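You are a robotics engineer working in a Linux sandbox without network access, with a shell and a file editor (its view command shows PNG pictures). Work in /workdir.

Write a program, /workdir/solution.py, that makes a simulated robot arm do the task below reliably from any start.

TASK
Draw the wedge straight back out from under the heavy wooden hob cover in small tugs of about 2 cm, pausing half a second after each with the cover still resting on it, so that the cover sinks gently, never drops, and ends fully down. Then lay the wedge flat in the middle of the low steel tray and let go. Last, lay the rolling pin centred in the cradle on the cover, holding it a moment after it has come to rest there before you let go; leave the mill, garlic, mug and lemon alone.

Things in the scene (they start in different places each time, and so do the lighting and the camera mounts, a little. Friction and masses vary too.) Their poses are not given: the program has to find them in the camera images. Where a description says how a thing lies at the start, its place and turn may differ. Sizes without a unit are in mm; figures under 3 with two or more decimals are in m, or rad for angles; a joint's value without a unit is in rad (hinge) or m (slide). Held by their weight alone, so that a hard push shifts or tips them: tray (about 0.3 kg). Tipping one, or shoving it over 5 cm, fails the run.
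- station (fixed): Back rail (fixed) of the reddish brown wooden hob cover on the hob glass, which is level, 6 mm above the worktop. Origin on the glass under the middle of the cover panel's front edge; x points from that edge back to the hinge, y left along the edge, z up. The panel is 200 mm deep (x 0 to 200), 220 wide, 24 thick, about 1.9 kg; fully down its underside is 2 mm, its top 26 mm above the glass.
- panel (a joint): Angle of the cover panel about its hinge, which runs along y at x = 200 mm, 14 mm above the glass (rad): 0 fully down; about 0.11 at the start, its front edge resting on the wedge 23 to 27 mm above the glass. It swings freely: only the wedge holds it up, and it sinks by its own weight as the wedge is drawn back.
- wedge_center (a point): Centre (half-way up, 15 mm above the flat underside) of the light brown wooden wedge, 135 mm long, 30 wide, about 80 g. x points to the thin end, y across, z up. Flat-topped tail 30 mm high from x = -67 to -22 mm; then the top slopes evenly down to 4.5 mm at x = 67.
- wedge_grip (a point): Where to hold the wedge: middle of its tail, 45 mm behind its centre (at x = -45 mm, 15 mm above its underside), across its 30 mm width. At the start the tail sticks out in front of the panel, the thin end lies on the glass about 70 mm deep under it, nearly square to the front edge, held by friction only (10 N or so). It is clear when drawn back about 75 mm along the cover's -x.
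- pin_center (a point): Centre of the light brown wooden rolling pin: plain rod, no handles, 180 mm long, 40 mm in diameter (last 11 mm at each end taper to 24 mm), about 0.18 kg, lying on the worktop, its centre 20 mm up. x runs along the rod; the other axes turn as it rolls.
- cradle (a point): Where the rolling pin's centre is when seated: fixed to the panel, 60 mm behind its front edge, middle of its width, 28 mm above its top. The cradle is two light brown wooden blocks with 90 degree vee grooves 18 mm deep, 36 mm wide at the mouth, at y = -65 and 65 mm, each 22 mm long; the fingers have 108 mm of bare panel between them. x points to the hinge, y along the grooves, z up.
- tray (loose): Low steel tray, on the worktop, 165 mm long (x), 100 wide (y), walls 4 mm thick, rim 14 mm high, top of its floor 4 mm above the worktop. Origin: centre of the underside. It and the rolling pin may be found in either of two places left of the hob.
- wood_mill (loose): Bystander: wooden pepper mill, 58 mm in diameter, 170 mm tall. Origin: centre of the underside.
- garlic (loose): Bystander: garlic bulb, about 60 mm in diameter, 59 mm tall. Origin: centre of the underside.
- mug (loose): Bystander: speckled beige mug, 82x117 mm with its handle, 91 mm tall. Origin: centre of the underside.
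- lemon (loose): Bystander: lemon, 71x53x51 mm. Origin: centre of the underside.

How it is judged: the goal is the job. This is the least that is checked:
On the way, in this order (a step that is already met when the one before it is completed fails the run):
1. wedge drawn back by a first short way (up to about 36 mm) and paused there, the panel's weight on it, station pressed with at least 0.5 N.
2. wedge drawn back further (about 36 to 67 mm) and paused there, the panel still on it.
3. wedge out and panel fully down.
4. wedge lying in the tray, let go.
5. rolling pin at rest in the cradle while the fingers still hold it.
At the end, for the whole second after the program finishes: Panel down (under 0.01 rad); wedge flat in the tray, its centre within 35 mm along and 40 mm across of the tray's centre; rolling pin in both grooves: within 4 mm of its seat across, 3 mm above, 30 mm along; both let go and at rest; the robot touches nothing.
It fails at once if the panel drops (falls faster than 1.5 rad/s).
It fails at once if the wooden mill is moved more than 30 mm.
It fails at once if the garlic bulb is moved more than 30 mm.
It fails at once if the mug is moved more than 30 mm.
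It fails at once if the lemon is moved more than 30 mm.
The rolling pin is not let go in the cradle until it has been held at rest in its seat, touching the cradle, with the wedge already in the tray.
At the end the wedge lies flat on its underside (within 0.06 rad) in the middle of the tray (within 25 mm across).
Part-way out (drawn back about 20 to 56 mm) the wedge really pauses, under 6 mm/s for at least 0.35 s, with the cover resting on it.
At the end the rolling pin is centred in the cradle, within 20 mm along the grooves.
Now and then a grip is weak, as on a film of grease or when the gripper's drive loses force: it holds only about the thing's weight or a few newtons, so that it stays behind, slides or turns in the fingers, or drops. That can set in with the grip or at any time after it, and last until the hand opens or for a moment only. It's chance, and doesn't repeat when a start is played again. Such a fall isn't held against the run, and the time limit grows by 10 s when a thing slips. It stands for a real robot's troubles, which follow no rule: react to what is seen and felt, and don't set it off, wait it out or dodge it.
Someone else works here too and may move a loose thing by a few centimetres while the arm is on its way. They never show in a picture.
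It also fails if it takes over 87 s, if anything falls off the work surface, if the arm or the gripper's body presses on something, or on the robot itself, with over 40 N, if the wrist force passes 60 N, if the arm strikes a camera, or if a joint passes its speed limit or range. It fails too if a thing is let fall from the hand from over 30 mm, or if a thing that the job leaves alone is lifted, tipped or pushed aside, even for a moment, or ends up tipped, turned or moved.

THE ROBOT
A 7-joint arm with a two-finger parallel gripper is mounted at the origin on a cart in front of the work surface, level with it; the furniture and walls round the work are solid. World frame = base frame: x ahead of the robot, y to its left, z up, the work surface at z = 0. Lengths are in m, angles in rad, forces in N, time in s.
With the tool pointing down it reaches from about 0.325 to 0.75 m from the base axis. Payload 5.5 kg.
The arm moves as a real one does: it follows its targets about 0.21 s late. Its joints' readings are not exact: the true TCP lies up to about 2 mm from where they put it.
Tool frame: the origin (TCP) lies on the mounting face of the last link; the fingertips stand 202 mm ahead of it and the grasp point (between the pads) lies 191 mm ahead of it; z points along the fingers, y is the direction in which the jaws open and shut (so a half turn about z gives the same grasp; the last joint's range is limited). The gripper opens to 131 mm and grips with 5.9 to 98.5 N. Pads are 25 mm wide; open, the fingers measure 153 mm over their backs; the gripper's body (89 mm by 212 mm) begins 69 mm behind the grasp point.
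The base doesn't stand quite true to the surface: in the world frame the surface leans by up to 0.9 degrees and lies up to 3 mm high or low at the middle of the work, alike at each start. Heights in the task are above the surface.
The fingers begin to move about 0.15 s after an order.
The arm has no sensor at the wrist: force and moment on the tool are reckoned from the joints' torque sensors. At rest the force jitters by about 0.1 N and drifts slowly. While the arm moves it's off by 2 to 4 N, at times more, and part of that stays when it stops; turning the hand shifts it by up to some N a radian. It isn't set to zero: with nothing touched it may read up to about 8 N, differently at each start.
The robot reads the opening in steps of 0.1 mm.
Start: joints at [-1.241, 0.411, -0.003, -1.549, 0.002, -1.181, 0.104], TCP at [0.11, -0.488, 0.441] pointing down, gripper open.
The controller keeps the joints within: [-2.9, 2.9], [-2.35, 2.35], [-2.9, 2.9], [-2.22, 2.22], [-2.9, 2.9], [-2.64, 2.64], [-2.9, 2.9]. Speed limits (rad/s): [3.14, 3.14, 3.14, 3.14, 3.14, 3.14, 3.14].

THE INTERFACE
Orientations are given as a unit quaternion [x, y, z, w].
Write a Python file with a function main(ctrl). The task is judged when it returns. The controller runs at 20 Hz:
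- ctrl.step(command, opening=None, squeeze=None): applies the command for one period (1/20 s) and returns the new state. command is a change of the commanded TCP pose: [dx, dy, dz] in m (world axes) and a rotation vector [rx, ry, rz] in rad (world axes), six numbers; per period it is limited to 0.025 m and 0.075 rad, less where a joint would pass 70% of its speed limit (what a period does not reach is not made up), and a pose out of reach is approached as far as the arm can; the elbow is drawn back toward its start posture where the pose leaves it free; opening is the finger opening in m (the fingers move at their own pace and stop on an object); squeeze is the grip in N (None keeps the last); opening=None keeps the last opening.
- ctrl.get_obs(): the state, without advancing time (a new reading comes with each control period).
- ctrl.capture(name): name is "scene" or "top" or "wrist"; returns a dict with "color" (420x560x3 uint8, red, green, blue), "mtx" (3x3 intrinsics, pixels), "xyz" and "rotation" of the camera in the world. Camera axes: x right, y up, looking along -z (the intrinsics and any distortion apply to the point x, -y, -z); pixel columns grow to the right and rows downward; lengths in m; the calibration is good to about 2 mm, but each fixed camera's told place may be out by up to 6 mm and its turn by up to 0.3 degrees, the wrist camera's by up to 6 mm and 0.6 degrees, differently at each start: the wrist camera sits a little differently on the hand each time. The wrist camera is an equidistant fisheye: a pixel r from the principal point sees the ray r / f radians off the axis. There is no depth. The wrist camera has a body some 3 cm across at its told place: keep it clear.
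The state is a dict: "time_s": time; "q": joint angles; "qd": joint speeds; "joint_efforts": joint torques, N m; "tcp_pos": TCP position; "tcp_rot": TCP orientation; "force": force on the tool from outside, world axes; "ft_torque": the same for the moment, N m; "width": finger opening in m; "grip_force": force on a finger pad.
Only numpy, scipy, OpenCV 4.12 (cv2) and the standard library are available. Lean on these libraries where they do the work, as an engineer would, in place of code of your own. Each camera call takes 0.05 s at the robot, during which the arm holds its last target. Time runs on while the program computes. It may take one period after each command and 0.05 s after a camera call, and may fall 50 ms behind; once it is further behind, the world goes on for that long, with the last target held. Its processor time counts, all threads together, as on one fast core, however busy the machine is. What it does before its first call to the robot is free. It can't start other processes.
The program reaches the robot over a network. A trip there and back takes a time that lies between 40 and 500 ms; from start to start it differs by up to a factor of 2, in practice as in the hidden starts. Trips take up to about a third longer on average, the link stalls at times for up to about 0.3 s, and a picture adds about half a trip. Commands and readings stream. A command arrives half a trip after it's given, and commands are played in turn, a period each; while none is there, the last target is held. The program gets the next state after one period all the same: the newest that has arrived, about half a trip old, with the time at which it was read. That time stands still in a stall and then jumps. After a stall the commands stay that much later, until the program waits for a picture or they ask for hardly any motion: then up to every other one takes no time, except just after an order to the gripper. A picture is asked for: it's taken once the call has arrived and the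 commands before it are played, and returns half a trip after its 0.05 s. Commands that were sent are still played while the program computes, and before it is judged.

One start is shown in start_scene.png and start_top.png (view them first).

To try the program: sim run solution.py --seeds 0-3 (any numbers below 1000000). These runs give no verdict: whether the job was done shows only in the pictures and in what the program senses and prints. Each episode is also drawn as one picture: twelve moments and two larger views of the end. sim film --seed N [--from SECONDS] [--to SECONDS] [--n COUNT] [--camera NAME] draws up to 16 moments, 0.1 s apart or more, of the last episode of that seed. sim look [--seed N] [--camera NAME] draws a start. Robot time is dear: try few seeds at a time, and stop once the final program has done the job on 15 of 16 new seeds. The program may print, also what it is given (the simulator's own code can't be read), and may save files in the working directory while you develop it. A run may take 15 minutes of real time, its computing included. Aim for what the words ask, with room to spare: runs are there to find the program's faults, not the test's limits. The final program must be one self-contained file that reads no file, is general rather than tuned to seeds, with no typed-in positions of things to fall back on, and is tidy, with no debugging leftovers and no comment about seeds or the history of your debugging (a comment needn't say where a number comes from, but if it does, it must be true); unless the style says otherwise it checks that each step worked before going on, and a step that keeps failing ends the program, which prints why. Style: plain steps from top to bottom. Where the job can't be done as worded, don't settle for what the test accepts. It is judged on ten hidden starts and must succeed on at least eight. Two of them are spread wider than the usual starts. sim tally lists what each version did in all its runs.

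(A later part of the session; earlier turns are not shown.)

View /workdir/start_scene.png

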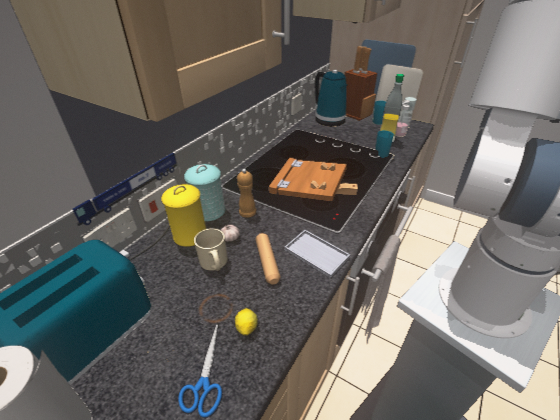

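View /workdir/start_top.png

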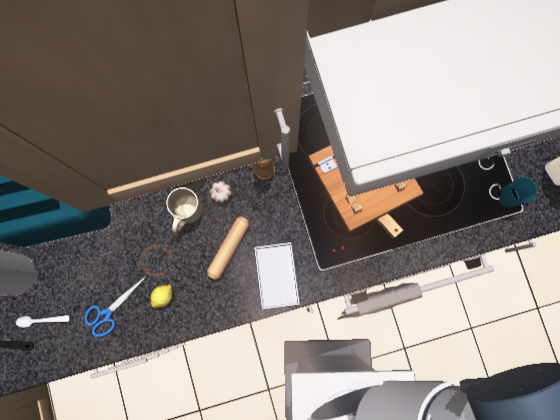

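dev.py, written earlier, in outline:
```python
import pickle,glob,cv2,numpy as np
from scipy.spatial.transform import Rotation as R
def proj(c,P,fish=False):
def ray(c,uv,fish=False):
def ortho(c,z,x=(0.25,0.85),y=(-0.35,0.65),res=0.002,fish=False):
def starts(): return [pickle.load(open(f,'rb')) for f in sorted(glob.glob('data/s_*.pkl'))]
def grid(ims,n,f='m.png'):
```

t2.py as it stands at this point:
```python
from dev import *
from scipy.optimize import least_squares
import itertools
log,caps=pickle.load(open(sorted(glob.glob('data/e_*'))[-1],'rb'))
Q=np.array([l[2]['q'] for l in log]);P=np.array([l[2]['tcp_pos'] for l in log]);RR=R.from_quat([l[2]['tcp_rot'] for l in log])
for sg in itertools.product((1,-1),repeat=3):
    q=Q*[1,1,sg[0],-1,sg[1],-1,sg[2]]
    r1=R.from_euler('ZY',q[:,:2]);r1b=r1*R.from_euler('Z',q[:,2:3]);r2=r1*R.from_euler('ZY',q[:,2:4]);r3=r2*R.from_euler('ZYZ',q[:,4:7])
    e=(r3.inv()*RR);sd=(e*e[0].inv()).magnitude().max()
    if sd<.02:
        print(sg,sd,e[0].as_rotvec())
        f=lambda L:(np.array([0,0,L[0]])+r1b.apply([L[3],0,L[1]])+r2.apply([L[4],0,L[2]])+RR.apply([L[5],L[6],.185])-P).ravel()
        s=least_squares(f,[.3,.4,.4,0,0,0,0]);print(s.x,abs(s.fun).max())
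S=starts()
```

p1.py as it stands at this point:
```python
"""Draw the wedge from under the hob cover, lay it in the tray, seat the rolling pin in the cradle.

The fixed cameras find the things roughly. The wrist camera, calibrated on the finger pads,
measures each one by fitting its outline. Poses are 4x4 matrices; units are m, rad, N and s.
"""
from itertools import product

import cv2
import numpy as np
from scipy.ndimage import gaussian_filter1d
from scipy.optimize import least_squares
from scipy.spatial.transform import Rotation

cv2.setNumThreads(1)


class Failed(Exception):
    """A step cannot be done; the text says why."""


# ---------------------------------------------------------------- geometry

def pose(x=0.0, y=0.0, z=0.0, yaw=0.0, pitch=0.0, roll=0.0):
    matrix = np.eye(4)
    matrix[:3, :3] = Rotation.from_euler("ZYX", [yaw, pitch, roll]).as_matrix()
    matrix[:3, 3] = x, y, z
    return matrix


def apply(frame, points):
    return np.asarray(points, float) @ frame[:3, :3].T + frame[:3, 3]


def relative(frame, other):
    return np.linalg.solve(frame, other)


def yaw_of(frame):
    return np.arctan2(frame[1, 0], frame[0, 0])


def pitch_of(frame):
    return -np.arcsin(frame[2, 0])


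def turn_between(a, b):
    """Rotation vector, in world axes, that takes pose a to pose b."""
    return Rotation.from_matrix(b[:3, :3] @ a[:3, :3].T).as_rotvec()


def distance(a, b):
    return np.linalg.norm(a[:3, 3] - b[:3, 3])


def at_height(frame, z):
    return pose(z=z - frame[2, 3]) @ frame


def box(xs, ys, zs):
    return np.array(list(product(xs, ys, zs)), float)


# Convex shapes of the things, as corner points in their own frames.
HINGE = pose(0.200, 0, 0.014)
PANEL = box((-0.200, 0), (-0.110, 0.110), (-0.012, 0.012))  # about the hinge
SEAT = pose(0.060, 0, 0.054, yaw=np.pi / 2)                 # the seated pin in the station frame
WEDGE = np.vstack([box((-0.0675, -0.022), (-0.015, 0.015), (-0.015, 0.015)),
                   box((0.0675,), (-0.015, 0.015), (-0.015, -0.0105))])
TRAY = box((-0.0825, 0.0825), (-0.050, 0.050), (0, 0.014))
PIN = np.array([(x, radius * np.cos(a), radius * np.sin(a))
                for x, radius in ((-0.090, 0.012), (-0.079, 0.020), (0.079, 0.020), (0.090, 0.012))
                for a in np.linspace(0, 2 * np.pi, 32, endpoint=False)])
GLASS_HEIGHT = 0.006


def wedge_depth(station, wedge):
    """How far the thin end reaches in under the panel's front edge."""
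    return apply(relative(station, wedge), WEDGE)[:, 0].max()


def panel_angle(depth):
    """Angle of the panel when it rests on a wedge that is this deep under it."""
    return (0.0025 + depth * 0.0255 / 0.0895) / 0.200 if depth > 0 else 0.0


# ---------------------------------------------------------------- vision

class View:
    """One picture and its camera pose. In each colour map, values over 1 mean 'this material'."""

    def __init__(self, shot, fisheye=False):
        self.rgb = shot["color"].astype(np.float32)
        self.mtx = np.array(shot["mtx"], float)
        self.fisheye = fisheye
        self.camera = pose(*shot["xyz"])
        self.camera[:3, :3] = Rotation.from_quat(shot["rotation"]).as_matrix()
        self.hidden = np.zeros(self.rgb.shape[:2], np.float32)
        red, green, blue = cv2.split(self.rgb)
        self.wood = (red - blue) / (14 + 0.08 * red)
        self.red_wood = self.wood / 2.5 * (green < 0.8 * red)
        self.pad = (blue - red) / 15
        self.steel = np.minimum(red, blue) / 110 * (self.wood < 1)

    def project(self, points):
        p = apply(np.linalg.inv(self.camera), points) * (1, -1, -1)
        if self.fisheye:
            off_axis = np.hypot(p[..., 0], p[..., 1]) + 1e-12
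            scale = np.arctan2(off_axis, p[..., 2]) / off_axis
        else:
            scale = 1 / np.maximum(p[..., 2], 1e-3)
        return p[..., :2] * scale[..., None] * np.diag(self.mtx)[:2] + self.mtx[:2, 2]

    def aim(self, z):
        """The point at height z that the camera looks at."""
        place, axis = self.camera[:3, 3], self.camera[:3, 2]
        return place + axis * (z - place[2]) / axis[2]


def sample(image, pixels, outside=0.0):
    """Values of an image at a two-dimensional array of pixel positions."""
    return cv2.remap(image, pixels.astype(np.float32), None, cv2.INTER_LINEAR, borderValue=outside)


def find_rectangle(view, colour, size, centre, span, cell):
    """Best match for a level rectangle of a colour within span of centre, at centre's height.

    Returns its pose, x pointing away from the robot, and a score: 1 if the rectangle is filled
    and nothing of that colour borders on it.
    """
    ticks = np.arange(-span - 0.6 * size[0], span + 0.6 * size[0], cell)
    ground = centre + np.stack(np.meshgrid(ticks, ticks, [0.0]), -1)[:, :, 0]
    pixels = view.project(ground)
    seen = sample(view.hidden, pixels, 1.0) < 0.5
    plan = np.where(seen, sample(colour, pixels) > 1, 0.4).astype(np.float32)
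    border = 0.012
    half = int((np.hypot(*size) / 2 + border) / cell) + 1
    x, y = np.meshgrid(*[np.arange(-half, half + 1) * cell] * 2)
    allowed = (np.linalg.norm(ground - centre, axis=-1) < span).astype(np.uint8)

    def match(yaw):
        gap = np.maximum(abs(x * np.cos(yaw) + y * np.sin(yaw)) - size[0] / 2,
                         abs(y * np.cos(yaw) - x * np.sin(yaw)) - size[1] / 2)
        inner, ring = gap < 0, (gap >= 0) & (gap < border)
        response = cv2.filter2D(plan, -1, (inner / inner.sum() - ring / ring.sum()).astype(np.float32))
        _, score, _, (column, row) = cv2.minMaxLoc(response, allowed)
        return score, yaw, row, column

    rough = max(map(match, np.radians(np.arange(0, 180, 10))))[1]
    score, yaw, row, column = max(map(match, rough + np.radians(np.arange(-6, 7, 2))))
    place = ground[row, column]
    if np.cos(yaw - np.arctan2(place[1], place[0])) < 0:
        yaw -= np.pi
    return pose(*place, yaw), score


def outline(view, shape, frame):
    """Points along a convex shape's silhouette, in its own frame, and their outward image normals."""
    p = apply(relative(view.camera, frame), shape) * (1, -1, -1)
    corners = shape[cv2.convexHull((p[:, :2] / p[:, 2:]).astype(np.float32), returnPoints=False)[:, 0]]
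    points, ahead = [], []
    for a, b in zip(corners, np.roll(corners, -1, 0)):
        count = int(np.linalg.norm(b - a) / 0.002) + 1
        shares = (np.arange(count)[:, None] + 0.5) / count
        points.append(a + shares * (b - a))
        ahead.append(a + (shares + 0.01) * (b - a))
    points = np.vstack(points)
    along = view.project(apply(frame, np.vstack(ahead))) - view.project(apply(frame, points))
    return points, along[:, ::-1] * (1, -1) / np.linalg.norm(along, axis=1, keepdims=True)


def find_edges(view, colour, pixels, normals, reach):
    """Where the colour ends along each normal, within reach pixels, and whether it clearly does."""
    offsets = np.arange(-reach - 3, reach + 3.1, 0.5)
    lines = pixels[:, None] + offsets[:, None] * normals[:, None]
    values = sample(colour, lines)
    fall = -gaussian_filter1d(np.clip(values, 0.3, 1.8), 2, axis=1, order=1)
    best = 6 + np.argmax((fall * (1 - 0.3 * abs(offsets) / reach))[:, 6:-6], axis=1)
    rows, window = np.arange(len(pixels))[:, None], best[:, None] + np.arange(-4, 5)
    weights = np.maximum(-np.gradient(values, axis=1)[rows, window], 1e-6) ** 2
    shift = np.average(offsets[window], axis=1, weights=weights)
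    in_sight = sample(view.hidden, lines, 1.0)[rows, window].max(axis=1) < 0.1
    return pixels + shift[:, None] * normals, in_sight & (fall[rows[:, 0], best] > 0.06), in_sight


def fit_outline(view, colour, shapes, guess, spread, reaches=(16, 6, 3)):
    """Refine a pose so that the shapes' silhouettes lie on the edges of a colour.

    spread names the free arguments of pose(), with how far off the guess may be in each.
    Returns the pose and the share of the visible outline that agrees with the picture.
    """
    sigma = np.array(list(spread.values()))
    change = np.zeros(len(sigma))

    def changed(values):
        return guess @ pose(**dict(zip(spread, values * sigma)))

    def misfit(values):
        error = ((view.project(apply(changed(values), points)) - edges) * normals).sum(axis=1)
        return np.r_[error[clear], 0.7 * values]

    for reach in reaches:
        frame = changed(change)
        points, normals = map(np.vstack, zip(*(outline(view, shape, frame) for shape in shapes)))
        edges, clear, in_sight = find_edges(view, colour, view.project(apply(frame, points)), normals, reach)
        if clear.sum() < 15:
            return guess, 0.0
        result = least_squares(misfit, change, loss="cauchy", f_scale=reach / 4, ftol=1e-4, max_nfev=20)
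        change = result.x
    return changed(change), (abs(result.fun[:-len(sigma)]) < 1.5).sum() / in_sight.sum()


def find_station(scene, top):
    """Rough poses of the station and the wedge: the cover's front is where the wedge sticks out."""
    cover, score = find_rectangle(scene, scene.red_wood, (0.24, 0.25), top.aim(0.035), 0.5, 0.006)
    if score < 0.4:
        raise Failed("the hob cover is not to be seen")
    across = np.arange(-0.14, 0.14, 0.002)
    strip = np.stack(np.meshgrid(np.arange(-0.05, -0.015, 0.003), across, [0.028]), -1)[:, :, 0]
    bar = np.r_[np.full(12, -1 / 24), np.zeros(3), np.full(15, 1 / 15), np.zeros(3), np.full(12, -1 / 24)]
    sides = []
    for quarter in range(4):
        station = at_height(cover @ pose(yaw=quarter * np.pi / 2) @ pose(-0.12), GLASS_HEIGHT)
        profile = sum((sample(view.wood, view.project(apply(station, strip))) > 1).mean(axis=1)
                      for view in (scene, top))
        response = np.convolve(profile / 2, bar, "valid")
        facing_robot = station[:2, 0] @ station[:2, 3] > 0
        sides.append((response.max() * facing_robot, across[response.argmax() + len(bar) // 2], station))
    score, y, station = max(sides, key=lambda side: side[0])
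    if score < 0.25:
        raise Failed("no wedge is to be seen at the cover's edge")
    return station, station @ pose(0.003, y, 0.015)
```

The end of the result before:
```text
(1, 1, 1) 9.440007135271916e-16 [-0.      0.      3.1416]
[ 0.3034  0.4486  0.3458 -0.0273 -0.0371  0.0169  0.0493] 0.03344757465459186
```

```bash
cd /workdir; cat > t2.py <<'E'
from dev import *
log,caps=pickle.load(open(sorted(glob.glob('data/e_*'))[-1],'rb'))
Q=np.array([l[2]['q'] for l in log]);P=np.array([l[2]['tcp_pos'] for l in log])
q=Q*[1,1,1,-1,1,-1,1];r=R.identity(len(q));M=[]
for i,a in enumerate('zyzyzyz'):
    r=r*R.from_euler(a,q[:,i:i+1]);M.append(r.as_matrix())
idx=[(0,0),(0,1),(0,2),(1,0),(2,0),(2,1),(2,2),(3,0),(4,0),(4,1),(4,2),(5,0),(6,0),(6,1)]
A=np.stack([M[i][:,:,j].ravel() for i,j in idx],1);b=(P-.185*M[6][:,:,2]).ravel()
x=np.linalg.lstsq(A,b,rcond=1e-9)[0];print(dict(zip(idx,x.round(4).tolist())),abs(A@x-b).max())
E
python3 t2.py
```

```text
{(0, 0): -0.0, (0, 1): 0.1194, (0, 2): 0.3583, (1, 0): 0.0, (2, 0): -0.0, (2, 1): -0.0977, (2, 2): 0.4363, (3, 0): 0.0, (4, 0): 0.0, (4, 1): -0.0742, (4, 2): 0.3494, (5, 0): -0.0, (6, 0): 0.0, (6, 1): 0.0} 1.4310046898780016e-05
```

```bash
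cd /workdir; python3 - <<'E'
s=open('p1.py').read()
a=s.index("HINGE = pose"); b=s.index("SEAT =")
s=s[:a]+s[b:]
s=s.replace("SEAT = pose(0.060, 0, 0.054, yaw=np.pi / 2)                 # the seated pin in the station frame\n","")
a=s.index("def panel_angle"); b=s.index("# ---------------------------------------------------------------- vision")
s=s[:a]+'''def panel_shape(depth):
    """The panel in the station frame, resting on a wedge that is this deep under it."""
    angle = (0.0025 + depth * 0.0255 / 0.0895) / 0.200 if depth > 0 else 0.0
    return apply(pose(0.200, 0, 0.014, pitch=angle), box((-0.200, 0), (-0.110, 0.110), (-0.012, 0.012)))


'''+s[b:]
s=s.replace("self.wood = (red - blue) / (14 + 0.08 * red)","self.wood = (red - blue) / np.interp(green, (0, 240, 252), (14, 36, 14)).astype(np.float32)")
s=s.replace('''        return place + axis * (z - place[2]) / axis[2]
''','''        return place + axis * (z - place[2]) / axis[2]

    def mask(self, shape, frame):
        """Image that is 1 where a convex shape appears."""
        pixels = self.project(apply(frame, outline(self, shape, frame)[0]))
        return cv2.fillPoly(np.zeros_like(self.hidden), [np.round(pixels).astype(np.int32)], 1.0)

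    def without(self, shape, frame):
        """This view with whatever lies behind a convex shape marked as hidden."""
        view = copy(self)
        view.hidden = np.maximum(self.hidden, self.mask(shape, frame))
        return view
''')
s=s.replace("from itertools","from copy import copy\nfrom itertools")
s=s.replace('''    return station, station @ pose(0.003, y, 0.015)
''','''    wedge = station @ pose(0.003, y, 0.015)
    for view in (scene, top):
        station, _ = fit_outline(view, view.wood, [panel_shape(0.07)], station,
                                 dict(x=0.02, y=0.02, yaw=0.1), (8, 4, 2))
    return station, station @ pose(0.003, apply(relative(station, wedge), (-0.035, 0, 0))[1], 0.015)
''')
open('p1.py','w').write(s)
E
cat > p2.py <<'E'


def measure_station(view, guess, depth, spread):
    """Station pose from the panel's front and side edges, with the wedge this deep under it."""
    view = view.without(box((0.165, 0.260), (-0.140, 0.140), (0.0, 0.035)), guess)
    station, agreement = fit_outline(view, view.wood, [panel_shape(depth)], guess, spread)
    return station if agreement > 0.5 else None


def measure_tail(view, station, guess):
    """Pose of the wedge from the part that sticks out in front of the panel."""
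    view = view.without(panel_shape(wedge_depth(station, guess)), station @ pose(-0.003))
    guess = at_height(guess, station[2, 3] + 0.015)
    fits = [fit_outline(view, view.wood, [WEDGE], guess @ pose(y=y), dict(x=0.02, y=0.02, yaw=0.2), (22, 8, 3))
            for y in (-0.008, 0.008)]
    wedge, agreement = max(fits, key=lambda fit: fit[1])
    return wedge if agreement > 0.6 else None


def measure_loose(view, colour, shape, guess, span, height_spread):
    """Pose of a thing that lies within span of the guess, or None if it is not seen there."""
    size = np.ptp(shape, axis=0)
    middle = apply(guess, (0, 0, shape[:, 2].mean()))
    found, score = find_rectangle(view, colour, size[:2], middle, span, 0.003 + span / 100)
    if score < 0.3:
        return None
    if found[:3, 0] @ guess[:3, 0] < 0:
        found = found @ pose(yaw=np.pi)
    found, agreement = fit_outline(view, colour, [shape], at_height(found, guess[2, 3]),
                                   dict(x=0.01, y=0.01, z=height_spread, yaw=0.05))
    return found if agreement > 0.5 else None


def tail_slip(view, held):
    """How far the wedge has stayed behind in the fingers: the length of bare space where its tail was."""
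    xs = np.arange(0, 0.04, 0.001)
    top = np.stack(np.meshgrid(xs - 0.0675, (-0.009, -0.007, 0.007, 0.009), [0.015]), -1)[:, :, 0]
    wooden = (sample(view.wood, view.project(apply(view.hand @ held, top))) > 1).mean(axis=0) >= 0.5
    return xs[wooden.argmax()] if wooden.any() else xs[-1]


# ---------------------------------------------------------------- robot

PERIOD = 0.05
TOOL = pose(z=0.191, roll=np.pi)  # the tool frame in the hand frame


class Robot:
    """Moves the hand frame: origin at the grasp point, x as the tool's, z back toward the wrist."""

    def __init__(self, ctrl):
        self.ctrl = ctrl
        self.state = ctrl.get_obs()
        self.target = self.hand()
        self.told_mount = self.true_mount = None

    def hand(self):
        tool = pose(*self.state["tcp_pos"])
        tool[:3, :3] = Rotation.from_quat(self.state["tcp_rot"]).as_matrix()
        return tool @ np.linalg.inv(TOOL)

    def step(self, target, **fingers):
        shift = (target @ TOOL - self.target @ TOOL)[:3, 3]
        self.state = self.ctrl.step(np.r_[shift, turn_between(self.target, target)], **fingers)
        self.target = target

    def wait(self, seconds):
        for _ in range(round(seconds / PERIOD)):
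            self.step(self.target)

    def move(self, goal, speed=0.22, stop=lambda: False):
        """Straight, smooth move at a mean speed. Returns False if stop() cut it short."""
        start, turn = self.target, turn_between(self.target, goal)
        way, angle = distance(start, goal), np.linalg.norm(turn)
        sweep = max(way, distance(start @ WRIST, goal @ WRIST))
        count = int(max(way / speed, sweep / 0.28, np.sqrt(sweep / 0.25), angle / 0.8) / PERIOD) + 1
        for share in 0.5 - 0.5 * np.cos(np.linspace(0, np.pi, count + 1)[1:]):
            target = start + share * (goal - start)
            target[:3, :3] = Rotation.from_rotvec(share * turn).as_matrix() @ start[:3, :3]
            self.step(target)
            if stop():
                return False
        return True

    def settle(self):
        """Wait until the arm stands still, free of contact, and go on from where it really is."""
        begin = self.state["time_s"]
        for _ in range(40):
            self.wait(PERIOD)
            if self.state["time_s"] > begin + 0.4 and np.abs(self.state["qd"]).max() < 0.008:
                break
        self.target = self.hand()

    def force_change(self, limit):
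        """A stop test that fires when something pushes the hand up harder than it does now."""
        before = self.state["force"][2]
        return lambda: self.state["force"][2] - before > limit

    def touch_down(self, depth):
        """Sink slowly by at most depth until something bears the hand. Returns whether something did."""
        touched = self.force_change(4.0)
        for _ in range(round(depth / 0.0004)):
            self.step(pose(z=-0.0004) @ self.target)
            if touched():
                self.step(at_height(self.target, self.hand()[2, 3] - 0.0003))
                return True
        self.wait(0.4)
        return touched()

    def set_fingers(self, opening, squeeze=None):
        """Order the fingers and wait until they have arrived or press on something."""
        self.step(self.target, opening=opening, squeeze=squeeze)
        for _ in range(30):
            before = self.state
            self.wait(PERIOD)
            width = self.state["width"]
            still = self.state["time_s"] > before["time_s"] and abs(width - before["width"]) < 0.0003
            if still and (abs(width - opening) < 0.002 or opening < width and self.state["grip_force"] > 1):
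                break

    def holds(self, shape):
        return abs(self.state["width"] - np.ptp(shape[:, 1])) < 0.004

    def calibrate_wrist_camera(self):
        """Find where the camera really sits on the hand from the outline of the blue pads."""
        view = View(self.ctrl.capture("wrist"), fisheye=True)
        view.hidden[BODY_ROW:] = 1
        self.told_mount = relative(self.hand(), view.camera)
        half = self.state["width"] / 2
        pads = [apply(relative(self.told_mount, TOOL),
                      box((-0.0112, 0.0112), (side * (half - 0.0004), side * (half + 0.0026)), (0.1525, 0.1985)))
                for side in (-1, 1)]
        spread = dict(x=0.004, y=0.004, z=0.004, yaw=0.005, pitch=0.005, roll=0.005)
        fitted, agreement = fit_outline(view, view.pad, pads, view.camera, spread, (20, 10, 4, 3))
        if agreement < 0.6:
            raise Failed("the wrist camera does not show the finger pads")
        self.true_mount = self.told_mount @ relative(fitted, view.camera)

    def look(self):
        """A wrist picture with the corrected camera pose, the hand's pose, and the gripper masked out."""
        view = View(self.ctrl.capture("wrist"), fisheye=True)
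        view.hand = view.camera @ np.linalg.inv(self.told_mount)
        view.camera = view.hand @ self.true_mount
        view.hidden[BODY_ROW:] = 1
        half = self.state["width"] / 2
        for side in (-1, 1):
            finger = box((-0.013, 0.013), (side * (half - 0.001), side * (half + 0.012)), (-0.011, 0.069))
            view = view.without(finger, view.hand)
        return view


# ---------------------------------------------------------------- steps

BODY_ROW = 300                           # the gripper's body fills the wrist picture below this row
WRIST = pose(z=0.376)                    # the arm's wrist in the hand frame
SHOULDER = pose(z=0.358)
WEDGE_GRIP = pose(-0.046, 0, 0.004)      # a little high, so that the fingertips clear the glass
SEAT = pose(0.060, 0, 0.054, np.pi / 2)  # the seated pin in the station frame
TRAVEL_HEIGHT = 0.085
WEDGE_OPENING, WEDGE_SQUEEZE = 0.054, 30.0
PIN_OPENING, PIN_SQUEEZE = 0.060, 30.0
TRIES = 4


def lean_for(*grips):
    """Backward lean of the hand at these grips: as much as the elbow's range allows, up to 15 degrees.

    Leaning keeps the arm's wide wrist away from the wall cupboard.
    """
    for angle in np.arange(0.26, -0.2, -0.02):
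        lean = pose(pitch=-angle)
        if all(distance(grip @ lean @ WRIST, SHOULDER) > 0.375 for grip in grips):
            break
    return lean


def rise(robot):
    if robot.target[2, 3] < TRAVEL_HEIGHT - 0.005:
        robot.move(at_height(robot.target, TRAVEL_HEIGHT), 0.1)


def look_over(robot, frame):
    """Bring the empty hand over a place and take a wrist picture."""
    above = at_height(frame, TRAVEL_HEIGHT + 0.01)
    rise(robot)
    robot.move(above @ lean_for(above))
    robot.settle()
    return robot.look()


def close_on(robot, grip, shape, opening, squeeze):
    """Sink onto a grip and close the fingers. On a knock or a miss, back off and return False."""
    if robot.move(grip, 0.045, robot.force_change(10.0)):
        robot.settle()
        robot.set_fingers(0.0, squeeze)
        if robot.holds(shape):
            return True
        robot.set_fingers(opening)
    robot.step(at_height(robot.target, robot.hand()[2, 3]))
    rise(robot)
    return False


def measure_cover(robot, station, wedge):
    """Exact poses of the station and the wedge from rough ones."""
    for attempt in range(TRIES):
        view = look_over(robot, station @ pose(-0.07 - 0.01 * attempt))
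        found, tail = station, wedge
        for _ in range(2):  # each depends on the other: the wedge's depth sets the panel's angle
            found = measure_station(view, found, wedge_depth(found, tail), dict(x=0.01, y=0.01, z=0.005, yaw=0.05))
            tail = None if found is None else measure_tail(view, found, tail)
            if tail is None:
                break
        else:
            return found, tail
    raise Failed("the cover and the wedge cannot be made out from close by")


def grip_wedge_tail(robot, station, wedge, tray):
    """Grip the wedge where it sticks out from under the cover. Returns its pose in the hand."""
    for attempt in range(TRIES):
        grip = wedge @ WEDGE_GRIP
        lean = lean_for(grip @ pose(-wedge_depth(station, wedge) - 0.02), place_in(tray) @ WEDGE_GRIP)
        robot.move(grip @ pose(-0.010, 0, 0.034 + 0.01 * attempt) @ lean)
        robot.settle()
        seen = measure_tail(robot.look(), station, wedge)
        if seen is None:
            continue
        moved, wedge = distance(seen @ WEDGE_GRIP, grip), seen
        if moved < 0.006 and close_on(robot, wedge @ WEDGE_GRIP @ lean, WEDGE, WEDGE_OPENING, WEDGE_SQUEEZE):
            return relative(robot.target, wedge)
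    raise Failed("the wedge's tail cannot be gripped")


def draw_wedge(robot, station, wedge, tray):
    """Draw the wedge out in tugs with pauses. Returns its pose in the hand."""
    # The last pause under the cover leaves 9 mm of wedge there; one slow tug then takes it clear.
    depth = wedge_depth(station, wedge)
    stops = [*np.linspace(depth, 0.009, round((depth - 0.009) / 0.021) + 1)[1:], -0.013]
    held = grip_wedge_tail(robot, station, wedge, tray)
    for stop in stops:
        for _ in range(TRIES):
            slack = tail_slip(robot.look(), held)
            wedge = pose(*station[:3, 0] * (stop - wedge_depth(station, wedge))) @ wedge
            # Tipped a hair onto its thin end, the wedge lets the panel off as low as it can.
            tipped = wedge @ pose(0.0675, 0, -0.0155, pitch=0.012) @ pose(-0.0675, 0, 0.015)
            robot.move(tipped @ np.linalg.inv(held), 0.025 if stop > 0 else 0.012)
            robot.wait(0.6)
            slip = tail_slip(robot.look(), held)
            if robot.holds(WEDGE) and slip < slack + 0.003:
                break
            print("The wedge slipped in the fingers; gripping it again.")
            wedge = wedge @ pose(min(slip, 0.025))
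            robot.set_fingers(WEDGE_OPENING)
            held = grip_wedge_tail(robot, station, wedge, tray)
            wedge = robot.target @ held
        else:
            raise Failed("the wedge keeps slipping and does not come out")
    return held


def place_in(tray):
    """Pose of the wedge lying in the middle of the tray."""
    return tray @ pose(z=0.019)


def still_held(robot, view, shape, held):
    """Whether a thing sits in the hand as it did when it was gripped."""
    expected = view.hand @ held
    seen, agreement = fit_outline(view, view.wood, [shape], expected,
                                  dict(x=0.005, y=0.001, yaw=0.01), (8, 3))
    return robot.holds(shape) and agreement > 0.6 and distance(seen, expected) < 0.005


def find_tray(robot, view, guess, wedge):
    tray = measure_loose(view.without(WEDGE * 1.08, wedge), view.steel, TRAY, guess, 0.07, 0.001)
    if tray is None:
        raise Failed("the tray is not to be seen")
    return tray


def lay_wedge_in_tray(robot, held, tray):
    to_hand = np.linalg.inv(held)
    rise(robot)
    start, goal = robot.target, at_height(place_in(tray) @ to_hand, TRAVEL_HEIGHT)
    turn = turn_between(start, goal)
    for share in np.linspace(0, 1, int(distance(start, goal) / 0.08) + 2):
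        target = start + share * (goal - start)
        target[:3, :3] = Rotation.from_rotvec(share * turn).as_matrix() @ start[:3, :3]
        robot.move(target)
        if not still_held(robot, robot.look(), WEDGE, held):
            print("SLIP?")
    for height in (0.018, 0.005):
        robot.settle()
        view = robot.look()
        tray = find_tray(robot, view, tray, view.hand @ held)
        robot.move(pose(z=height) @ place_in(tray) @ to_hand, 0.07)
    robot.settle()
    print("touch", robot.touch_down(0.012), (robot.hand() @ held - place_in(tray))[:3, 3])
    robot.wait(0.2)
    robot.set_fingers(WEDGE_OPENING)
    view = look_over(robot, tray @ pose(-0.06))
    wedge = measure_loose(view, view.wood, WEDGE, place_in(tray), 0.05, 0.002)
    tray = find_tray(robot, view, tray, wedge)
    print("in tray", relative(tray, wedge)[:3, 3], yaw_of(relative(tray, wedge)))


def pick_pin(robot, pin):
    robot.step(robot.target, opening=PIN_OPENING)
    for attempt in range(TRIES):
        view = look_over(robot, pin @ pose(-0.06))
        pin = measure_loose(view, view.wood, PIN, pin, 0.08, 0.004)
        lean = lean_for(pin)
        robot.move(at_height(pin, TRAVEL_HEIGHT - 0.01) @ lean)
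        robot.settle()
        view = robot.look()
        seen = measure_loose(view, view.wood, PIN, pin, 0.08, 0.0002)
        moved, pin = distance(seen, pin), seen
        if moved < 0.005 and close_on(robot, pin @ lean, PIN, PIN_OPENING, PIN_SQUEEZE):
            return relative(robot.target, pin)


def seat_pin(robot, held, station):
    to_hand = pose(roll=-0.17) @ np.linalg.inv(held)
    rise(robot)
    still_held(robot, robot.look(), PIN, held)
    robot.move(at_height(station @ pose(-0.13) @ SEAT @ np.linalg.inv(held), TRAVEL_HEIGHT), 0.18)
    still_held(robot, robot.look(), PIN, held)
    robot.move(at_height(station @ SEAT @ to_hand, TRAVEL_HEIGHT), 0.12)
    robot.settle()
    view = robot.look()
    station = measure_station(view.without(PIN * 1.08, view.hand @ held), station, 0, dict(x=0.003, y=0.003, yaw=0.01))
    robot.move(pose(z=0.005) @ station @ SEAT @ to_hand, 0.05)
    robot.settle()
    print("touch", robot.touch_down(0.012), relative(station @ SEAT, robot.hand() @ held)[:3, 3])
    robot.wait(1.0)
    robot.look()
    robot.set_fingers(PIN_OPENING)
    robot.look()
    robot.move(pose(z=0.045) @ robot.target, 0.08)
    robot.settle()
    robot.look()


def main(ctrl):
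    robot = Robot(ctrl)
    try:
        scene, top = View(ctrl.capture("scene")), View(ctrl.capture("top"))
        station, wedge = find_station(scene, top)
        tray = at_height(find_rectangle(top, top.steel, (0.165, 0.100), top.aim(0.01), 0.5, 0.005)[0], 0)
        pin = find_rectangle(top, top.wood, (0.180, 0.040), top.aim(0.02), 0.5, 0.005)[0]
        robot.calibrate_wrist_camera()
        robot.step(robot.target, opening=WEDGE_OPENING)
        robot.move(at_height(station @ pose(-0.14), 0.16) @ pose(pitch=-0.1), 0.28)
        station, wedge = measure_cover(robot, station, wedge)
        held = draw_wedge(robot, station, wedge, tray)
        lay_wedge_in_tray(robot, held, tray)
        held = pick_pin(robot, pin)
        seat_pin(robot, held, station)
    except Failed as failure:
        print(f"Stopped: {failure}.")
E
cat > tail.py <<'E'


# ---- development harness
import pickle as _pk, time as _tm, traceback as _tb
np.set_printoptions(precision=4,suppress=True,linewidth=160)
_L=dict(steps=[],caps=[],ev=[]);_T=[0]
def _f(x):
    if isinstance(x,np.ndarray) and x.shape==(4,4): return f"{(x[:3,3]*1e3).round(1).tolist()} {Rotation.from_matrix(x[:3,:3]).as_euler('ZYX').round(3).tolist()}"
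    if isinstance(x,tuple): return ' | '.join(map(_f,x))
    if isinstance(x,float): return f"{x:.3f}"
    return str(x)
def _wrap(n):
    g=globals()[n]
    def w(*a,**k):
        r=g(*a,**k);_L['ev'].append(f"{_T[0]:.2f} c{len(_L['caps'])-1} {n}: {_f(r)}");return r
    globals()[n]=w
for _n in "fit_outline find_rectangle tail_slip still_held close_on draw_wedge measure_cover measure_held".split():
    if _n in globals(): _wrap(_n)
_print=print
def print(*a):
    _L['ev'].append(f"{_T[0]:.2f} PRINT "+' '.join(map(str,a)));_print(f"{_T[0]:.1f}",*a)
class _P:
    def __init__(s,c): s.c=c
    def get_obs(s): return s.c.get_obs()
    def step(s,cmd,**k):
        o=s.c.step(cmd,**k);_T[0]=o['time_s'];_L['steps'].append((cmd,k,o));return o
    def capture(s,n):
        d=s.c.capture(n);_L['caps'].append((n,_T[0],d,len(_L['steps'])));return d
_main=main
def main(ctrl):
    try: _main(_P(ctrl))
    except Exception: _print(_tb.format_exc())
    finally:
        k=f"{_tm.time()%1e5:09.3f}";_print('log',k)
        _pk.dump(_L,open(f'/workdir/data/r_{k}.pkl','wb'))
E
cat > show.py <<'E'
from dev import *
import sys
def load(k=''): return pickle.load(open(sorted(glob.glob(f'data/r_{k}*'))[-1],'rb'))
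def arm(q):
    q=np.array(q)*[1,1,1,-1,1,-1,1];r=np.eye(3);M=[]
    for a,v in zip('zyzyzyz',q): r=r@R.from_euler(a,v).as_matrix();M.append(r)
    e=M[0]@[0,.1194,.3583]+M[2]@[0,-.0977,.4363];w=e+M[4]@[0,0,.3494];f=w+M[4]@[0,-.0742,0]
    return e,w,f,M,f+M[6]@[0,0,.185]
A=np.linspace(0,6.28,24)
HOUS=np.array([(.06*np.cos(a),y,.06*np.sin(a)) for a in A for y in np.linspace(-.062,.142,9)])
FORE=np.array([(.065*np.cos(a),.065*np.sin(a),-z) for a in A for z in np.linspace(.06,.35,9)])
def clear(q):
    e,w,f,M,_=arm(q);P=np.vstack([f+HOUS@M[4].T,w+FORE@M[4].T])
    n=P@[.9716,.2367,0];t=P@[-.2367,.9716,0]
    d=np.stack([.623-n,-.010-t,.4766-P[:,2]],1);c=np.where(d.max(1)>0,np.linalg.norm(np.maximum(d,0),axis=1),d.max(1))
    h=np.linalg.norm(np.stack([P[:,0]-.563,P[:,1]-.162,np.maximum(.53-P[:,2],0)],1),axis=1)-.007
    return min(c.min(),h.min())
def summary(L):
    Q=np.array([s[2]['q'] for s in L['steps']]);T=[s[2]['time_s'] for s in L['steps']]
    c=[clear(q) for q in Q[::3]];print('clear',round(min(c),3),'at',T[3*np.argmin(c)],'qmin',Q.min(0).round(2),'qmax',Q.max(0).round(2))
if __name__=='__main__':
    L=load(sys.argv[1] if len(sys.argv)>1 else '')
    t0,t1=(float(sys.argv[2]),float(sys.argv[3])) if len(sys.argv)>2 else (0,999)
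    print('\n'.join(e for e in L['ev'] if t0<=float(e.split()[0])<=t1));summary(L)
    ims=[]
    for i,(n,t,d,_) in enumerate(L['caps']):
        if t0<=t<=t1 and i>2:
            im=cv2.resize(d['color'][:330],None,fx=.6,fy=.6,interpolation=cv2.INTER_AREA);cv2.putText(im,f"c{i} {t:.1f}",(3,14),0,.5,(0,255,0));ims.append(im)
    grid(ims,5)
E
cat p1.py p2.py tail.py > try.py; sim run try.py --seeds 0; python3 show.py
```

View /workdir/m.png

```text
seed 0: ran (59.2 s, 0.26 s of it while the program computed)
  peaks (forces smoothed over 0.04 s; joint_speed as a share of its limit): {'wrist_N': 29.14, 'joint_speed': 0.59}
  printed:
    20.6 SLIP?
    21.4 SLIP?
    23.9 SLIP?
    33.2 touch True [0.0009 0.0006 0.0004]
    37.1 in tray [0.0035 0.0011 0.0183] 0.0012389622485625626
    54.8 touch True [-0.0004  0.0002  0.0047]
    log 18831.663
seed 0 drawn, picture: /workdir/pics/film_14_0.png
1 run
0.00 c1 find_rectangle: [690.9, 49.8, 35.0] [0.559, 0.0, 0.0] | 0.675
0.00 c1 fit_outline: [588.9, -6.1, 6.0] [0.468, 0.0, 0.0] | 0.655
0.00 c1 fit_outline: [599.3, -4.6, 6.0] [0.468, 0.0, 0.0] | 0.403
0.00 c1 find_rectangle: [429.0, 407.9, 10.0] [0.175, 0.0, 0.0] | 0.924
0.00 c1 find_rectangle: [473.3, 258.8, 20.0] [-0.175, 0.0, 0.0] | 0.915
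0.00 c2 fit_outline: [136.9, -561.9, 424.0] [-2.916, 0.006, -0.274] | 1.000
5.69 c3 fit_outline: [594.9, -5.2, 5.5] [0.473, 0.0, 0.0] | 0.942
5.69 c3 fit_outline: [592.3, 6.5, 20.5] [0.699, 0.0, 0.0] | 1.000
5.69 c3 fit_outline: [592.3, 6.5, 20.5] [0.7, 0.0, 0.0] | 1.000
5.69 c3 fit_outline: [594.8, -5.2, 5.1] [0.473, 0.0, 0.0] | 0.942
5.69 c3 fit_outline: [592.2, 6.5, 20.1] [0.701, 0.0, 0.0] | 1.000
5.69 c3 fit_outline: [592.2, 6.5, 20.1] [0.701, 0.0, 0.0] | 1.000
5.69 c3 measure_cover: [594.8, -5.2, 5.1] [0.473, 0.0, 0.0] | [592.2, 6.5, 20.1] [0.701, 0.0, 0.0]
8.32 c4 fit_outline: [592.4, 5.9, 20.1] [0.7, 0.0, 0.0] | 1.000
8.32 c4 fit_outline: [592.4, 5.9, 20.1] [0.7, 0.0, 0.0] | 1.000
11.79 c4 close_on: True
11.79 c5 tail_slip: 0.000
13.46 c6 tail_slip: 0.000
13.46 c7 tail_slip: 0.000
15.22 c8 tail_slip: 0.001
15.22 c9 tail_slip: 0.001
17.01 c10 tail_slip: 0.001
17.01 c11 tail_slip: 0.001
19.82 c12 tail_slip: 0.001
19.82 c12 draw_wedge: [43.4, 0.0, -15.7] [0.0, 0.26, 0.0]
20.65 c13 fit_outline: [530.1, -20.3, 70.3] [0.702, 0.01, -0.001] | 0.646
20.65 c13 still_held: False
20.65 PRINT SLIP?
21.41 c14 fit_outline: [520.1, 32.0, 81.1] [0.647, 0.011, -0.002] | 0.528
21.41 c14 still_held: False
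21.41 PRINT SLIP?
22.15 c15 fit_outline: [491.9, 113.3, 84.4] [0.536, 0.001, -0.002] | 1.000
22.15 c15 still_held: True
23.12 c16 fit_outline: [475.3, 168.0, 78.7] [0.462, 0.013, 0.0] | 1.000
23.12 c16 still_held: True
23.89 c17 fit_outline: [463.6, 247.0, 80.1] [0.373, 0.003, 0.002] | 0.517
23.89 c17 still_held: False
23.89 PRINT SLIP?
24.68 c18 fit_outline: [448.9, 315.8, 80.2] [0.287, 0.004, 0.0] | 0.948
24.68 c18 still_held: True
25.62 c19 fit_outline: [433.8, 388.1, 80.4] [0.199, 0.002, 0.0] | 1.000
25.62 c19 still_held: True
27.78 c20 find_rectangle: [441.3, 409.1, 7.0] [0.175, 0.0, 0.0] | 0.407
27.78 c20 fit_outline: [424.6, 407.5, 1.6] [0.167, 0.0, 0.0] | 1.000
30.76 c21 find_rectangle: [429.5, 408.7, 8.6] [0.175, 0.0, 0.0] | 0.513
30.76 c21 fit_outline: [424.6, 407.2, 1.2] [0.167, 0.0, 0.0] | 1.000
33.21 PRINT touch True [0.0009 0.0006 0.0004]
37.06 c22 find_rectangle: [426.6, 409.2, 15.9] [0.175, 0.0, 0.0] | 0.924
37.06 c22 fit_outline: [427.4, 409.3, 19.8] [0.167, 0.0, 0.0] | 1.000
37.06 c22 find_rectangle: [425.8, 408.4, 8.2] [0.105, 0.0, 0.0] | 0.570
37.06 c22 fit_outline: [424.2, 407.6, 1.5] [0.166, 0.0, 0.0] | 0.995
37.06 PRINT in tray [0.0035 0.0011 0.0183] 0.0012389622485625626
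40.13 c23 find_rectangle: [475.3, 257.0, 20.0] [-0.14, 0.0, 0.0] | 0.886
40.13 c23 fit_outline: [471.7, 258.8, 21.7] [-0.158, 0.0, 0.0] | 1.000
41.34 c24 find_rectangle: [477.5, 257.0, 21.7] [-0.14, 0.0, 0.0] | 0.647
41.34 c24 fit_outline: [471.3, 258.4, 21.8] [-0.158, 0.0, 0.0] | 1.000
44.66 c24 close_on: True
45.31 c25 fit_outline: [469.9, 258.8, 70.5] [-0.164, 0.001, 0.001] | 1.000
45.31 c25 still_held: True
48.38 c26 fit_outline: [532.4, -35.6, 87.9] [2.004, 0.007, -0.005] | 1.000
48.38 c26 still_held: True
51.63 c27 fit_outline: [595.0, -6.0, 5.1] [0.473, 0.0, 0.0] | 1.000
54.75 PRINT touch True [-0.0004  0.0002  0.0047]
clear 0.067 at 47.4667 qmin [-1.24  0.19 -0.47 -2.07 -0.15 -1.18 -2.15] qmax [ 1.32  0.86  0.62 -1.26  0.4  -0.33  1.03]
```

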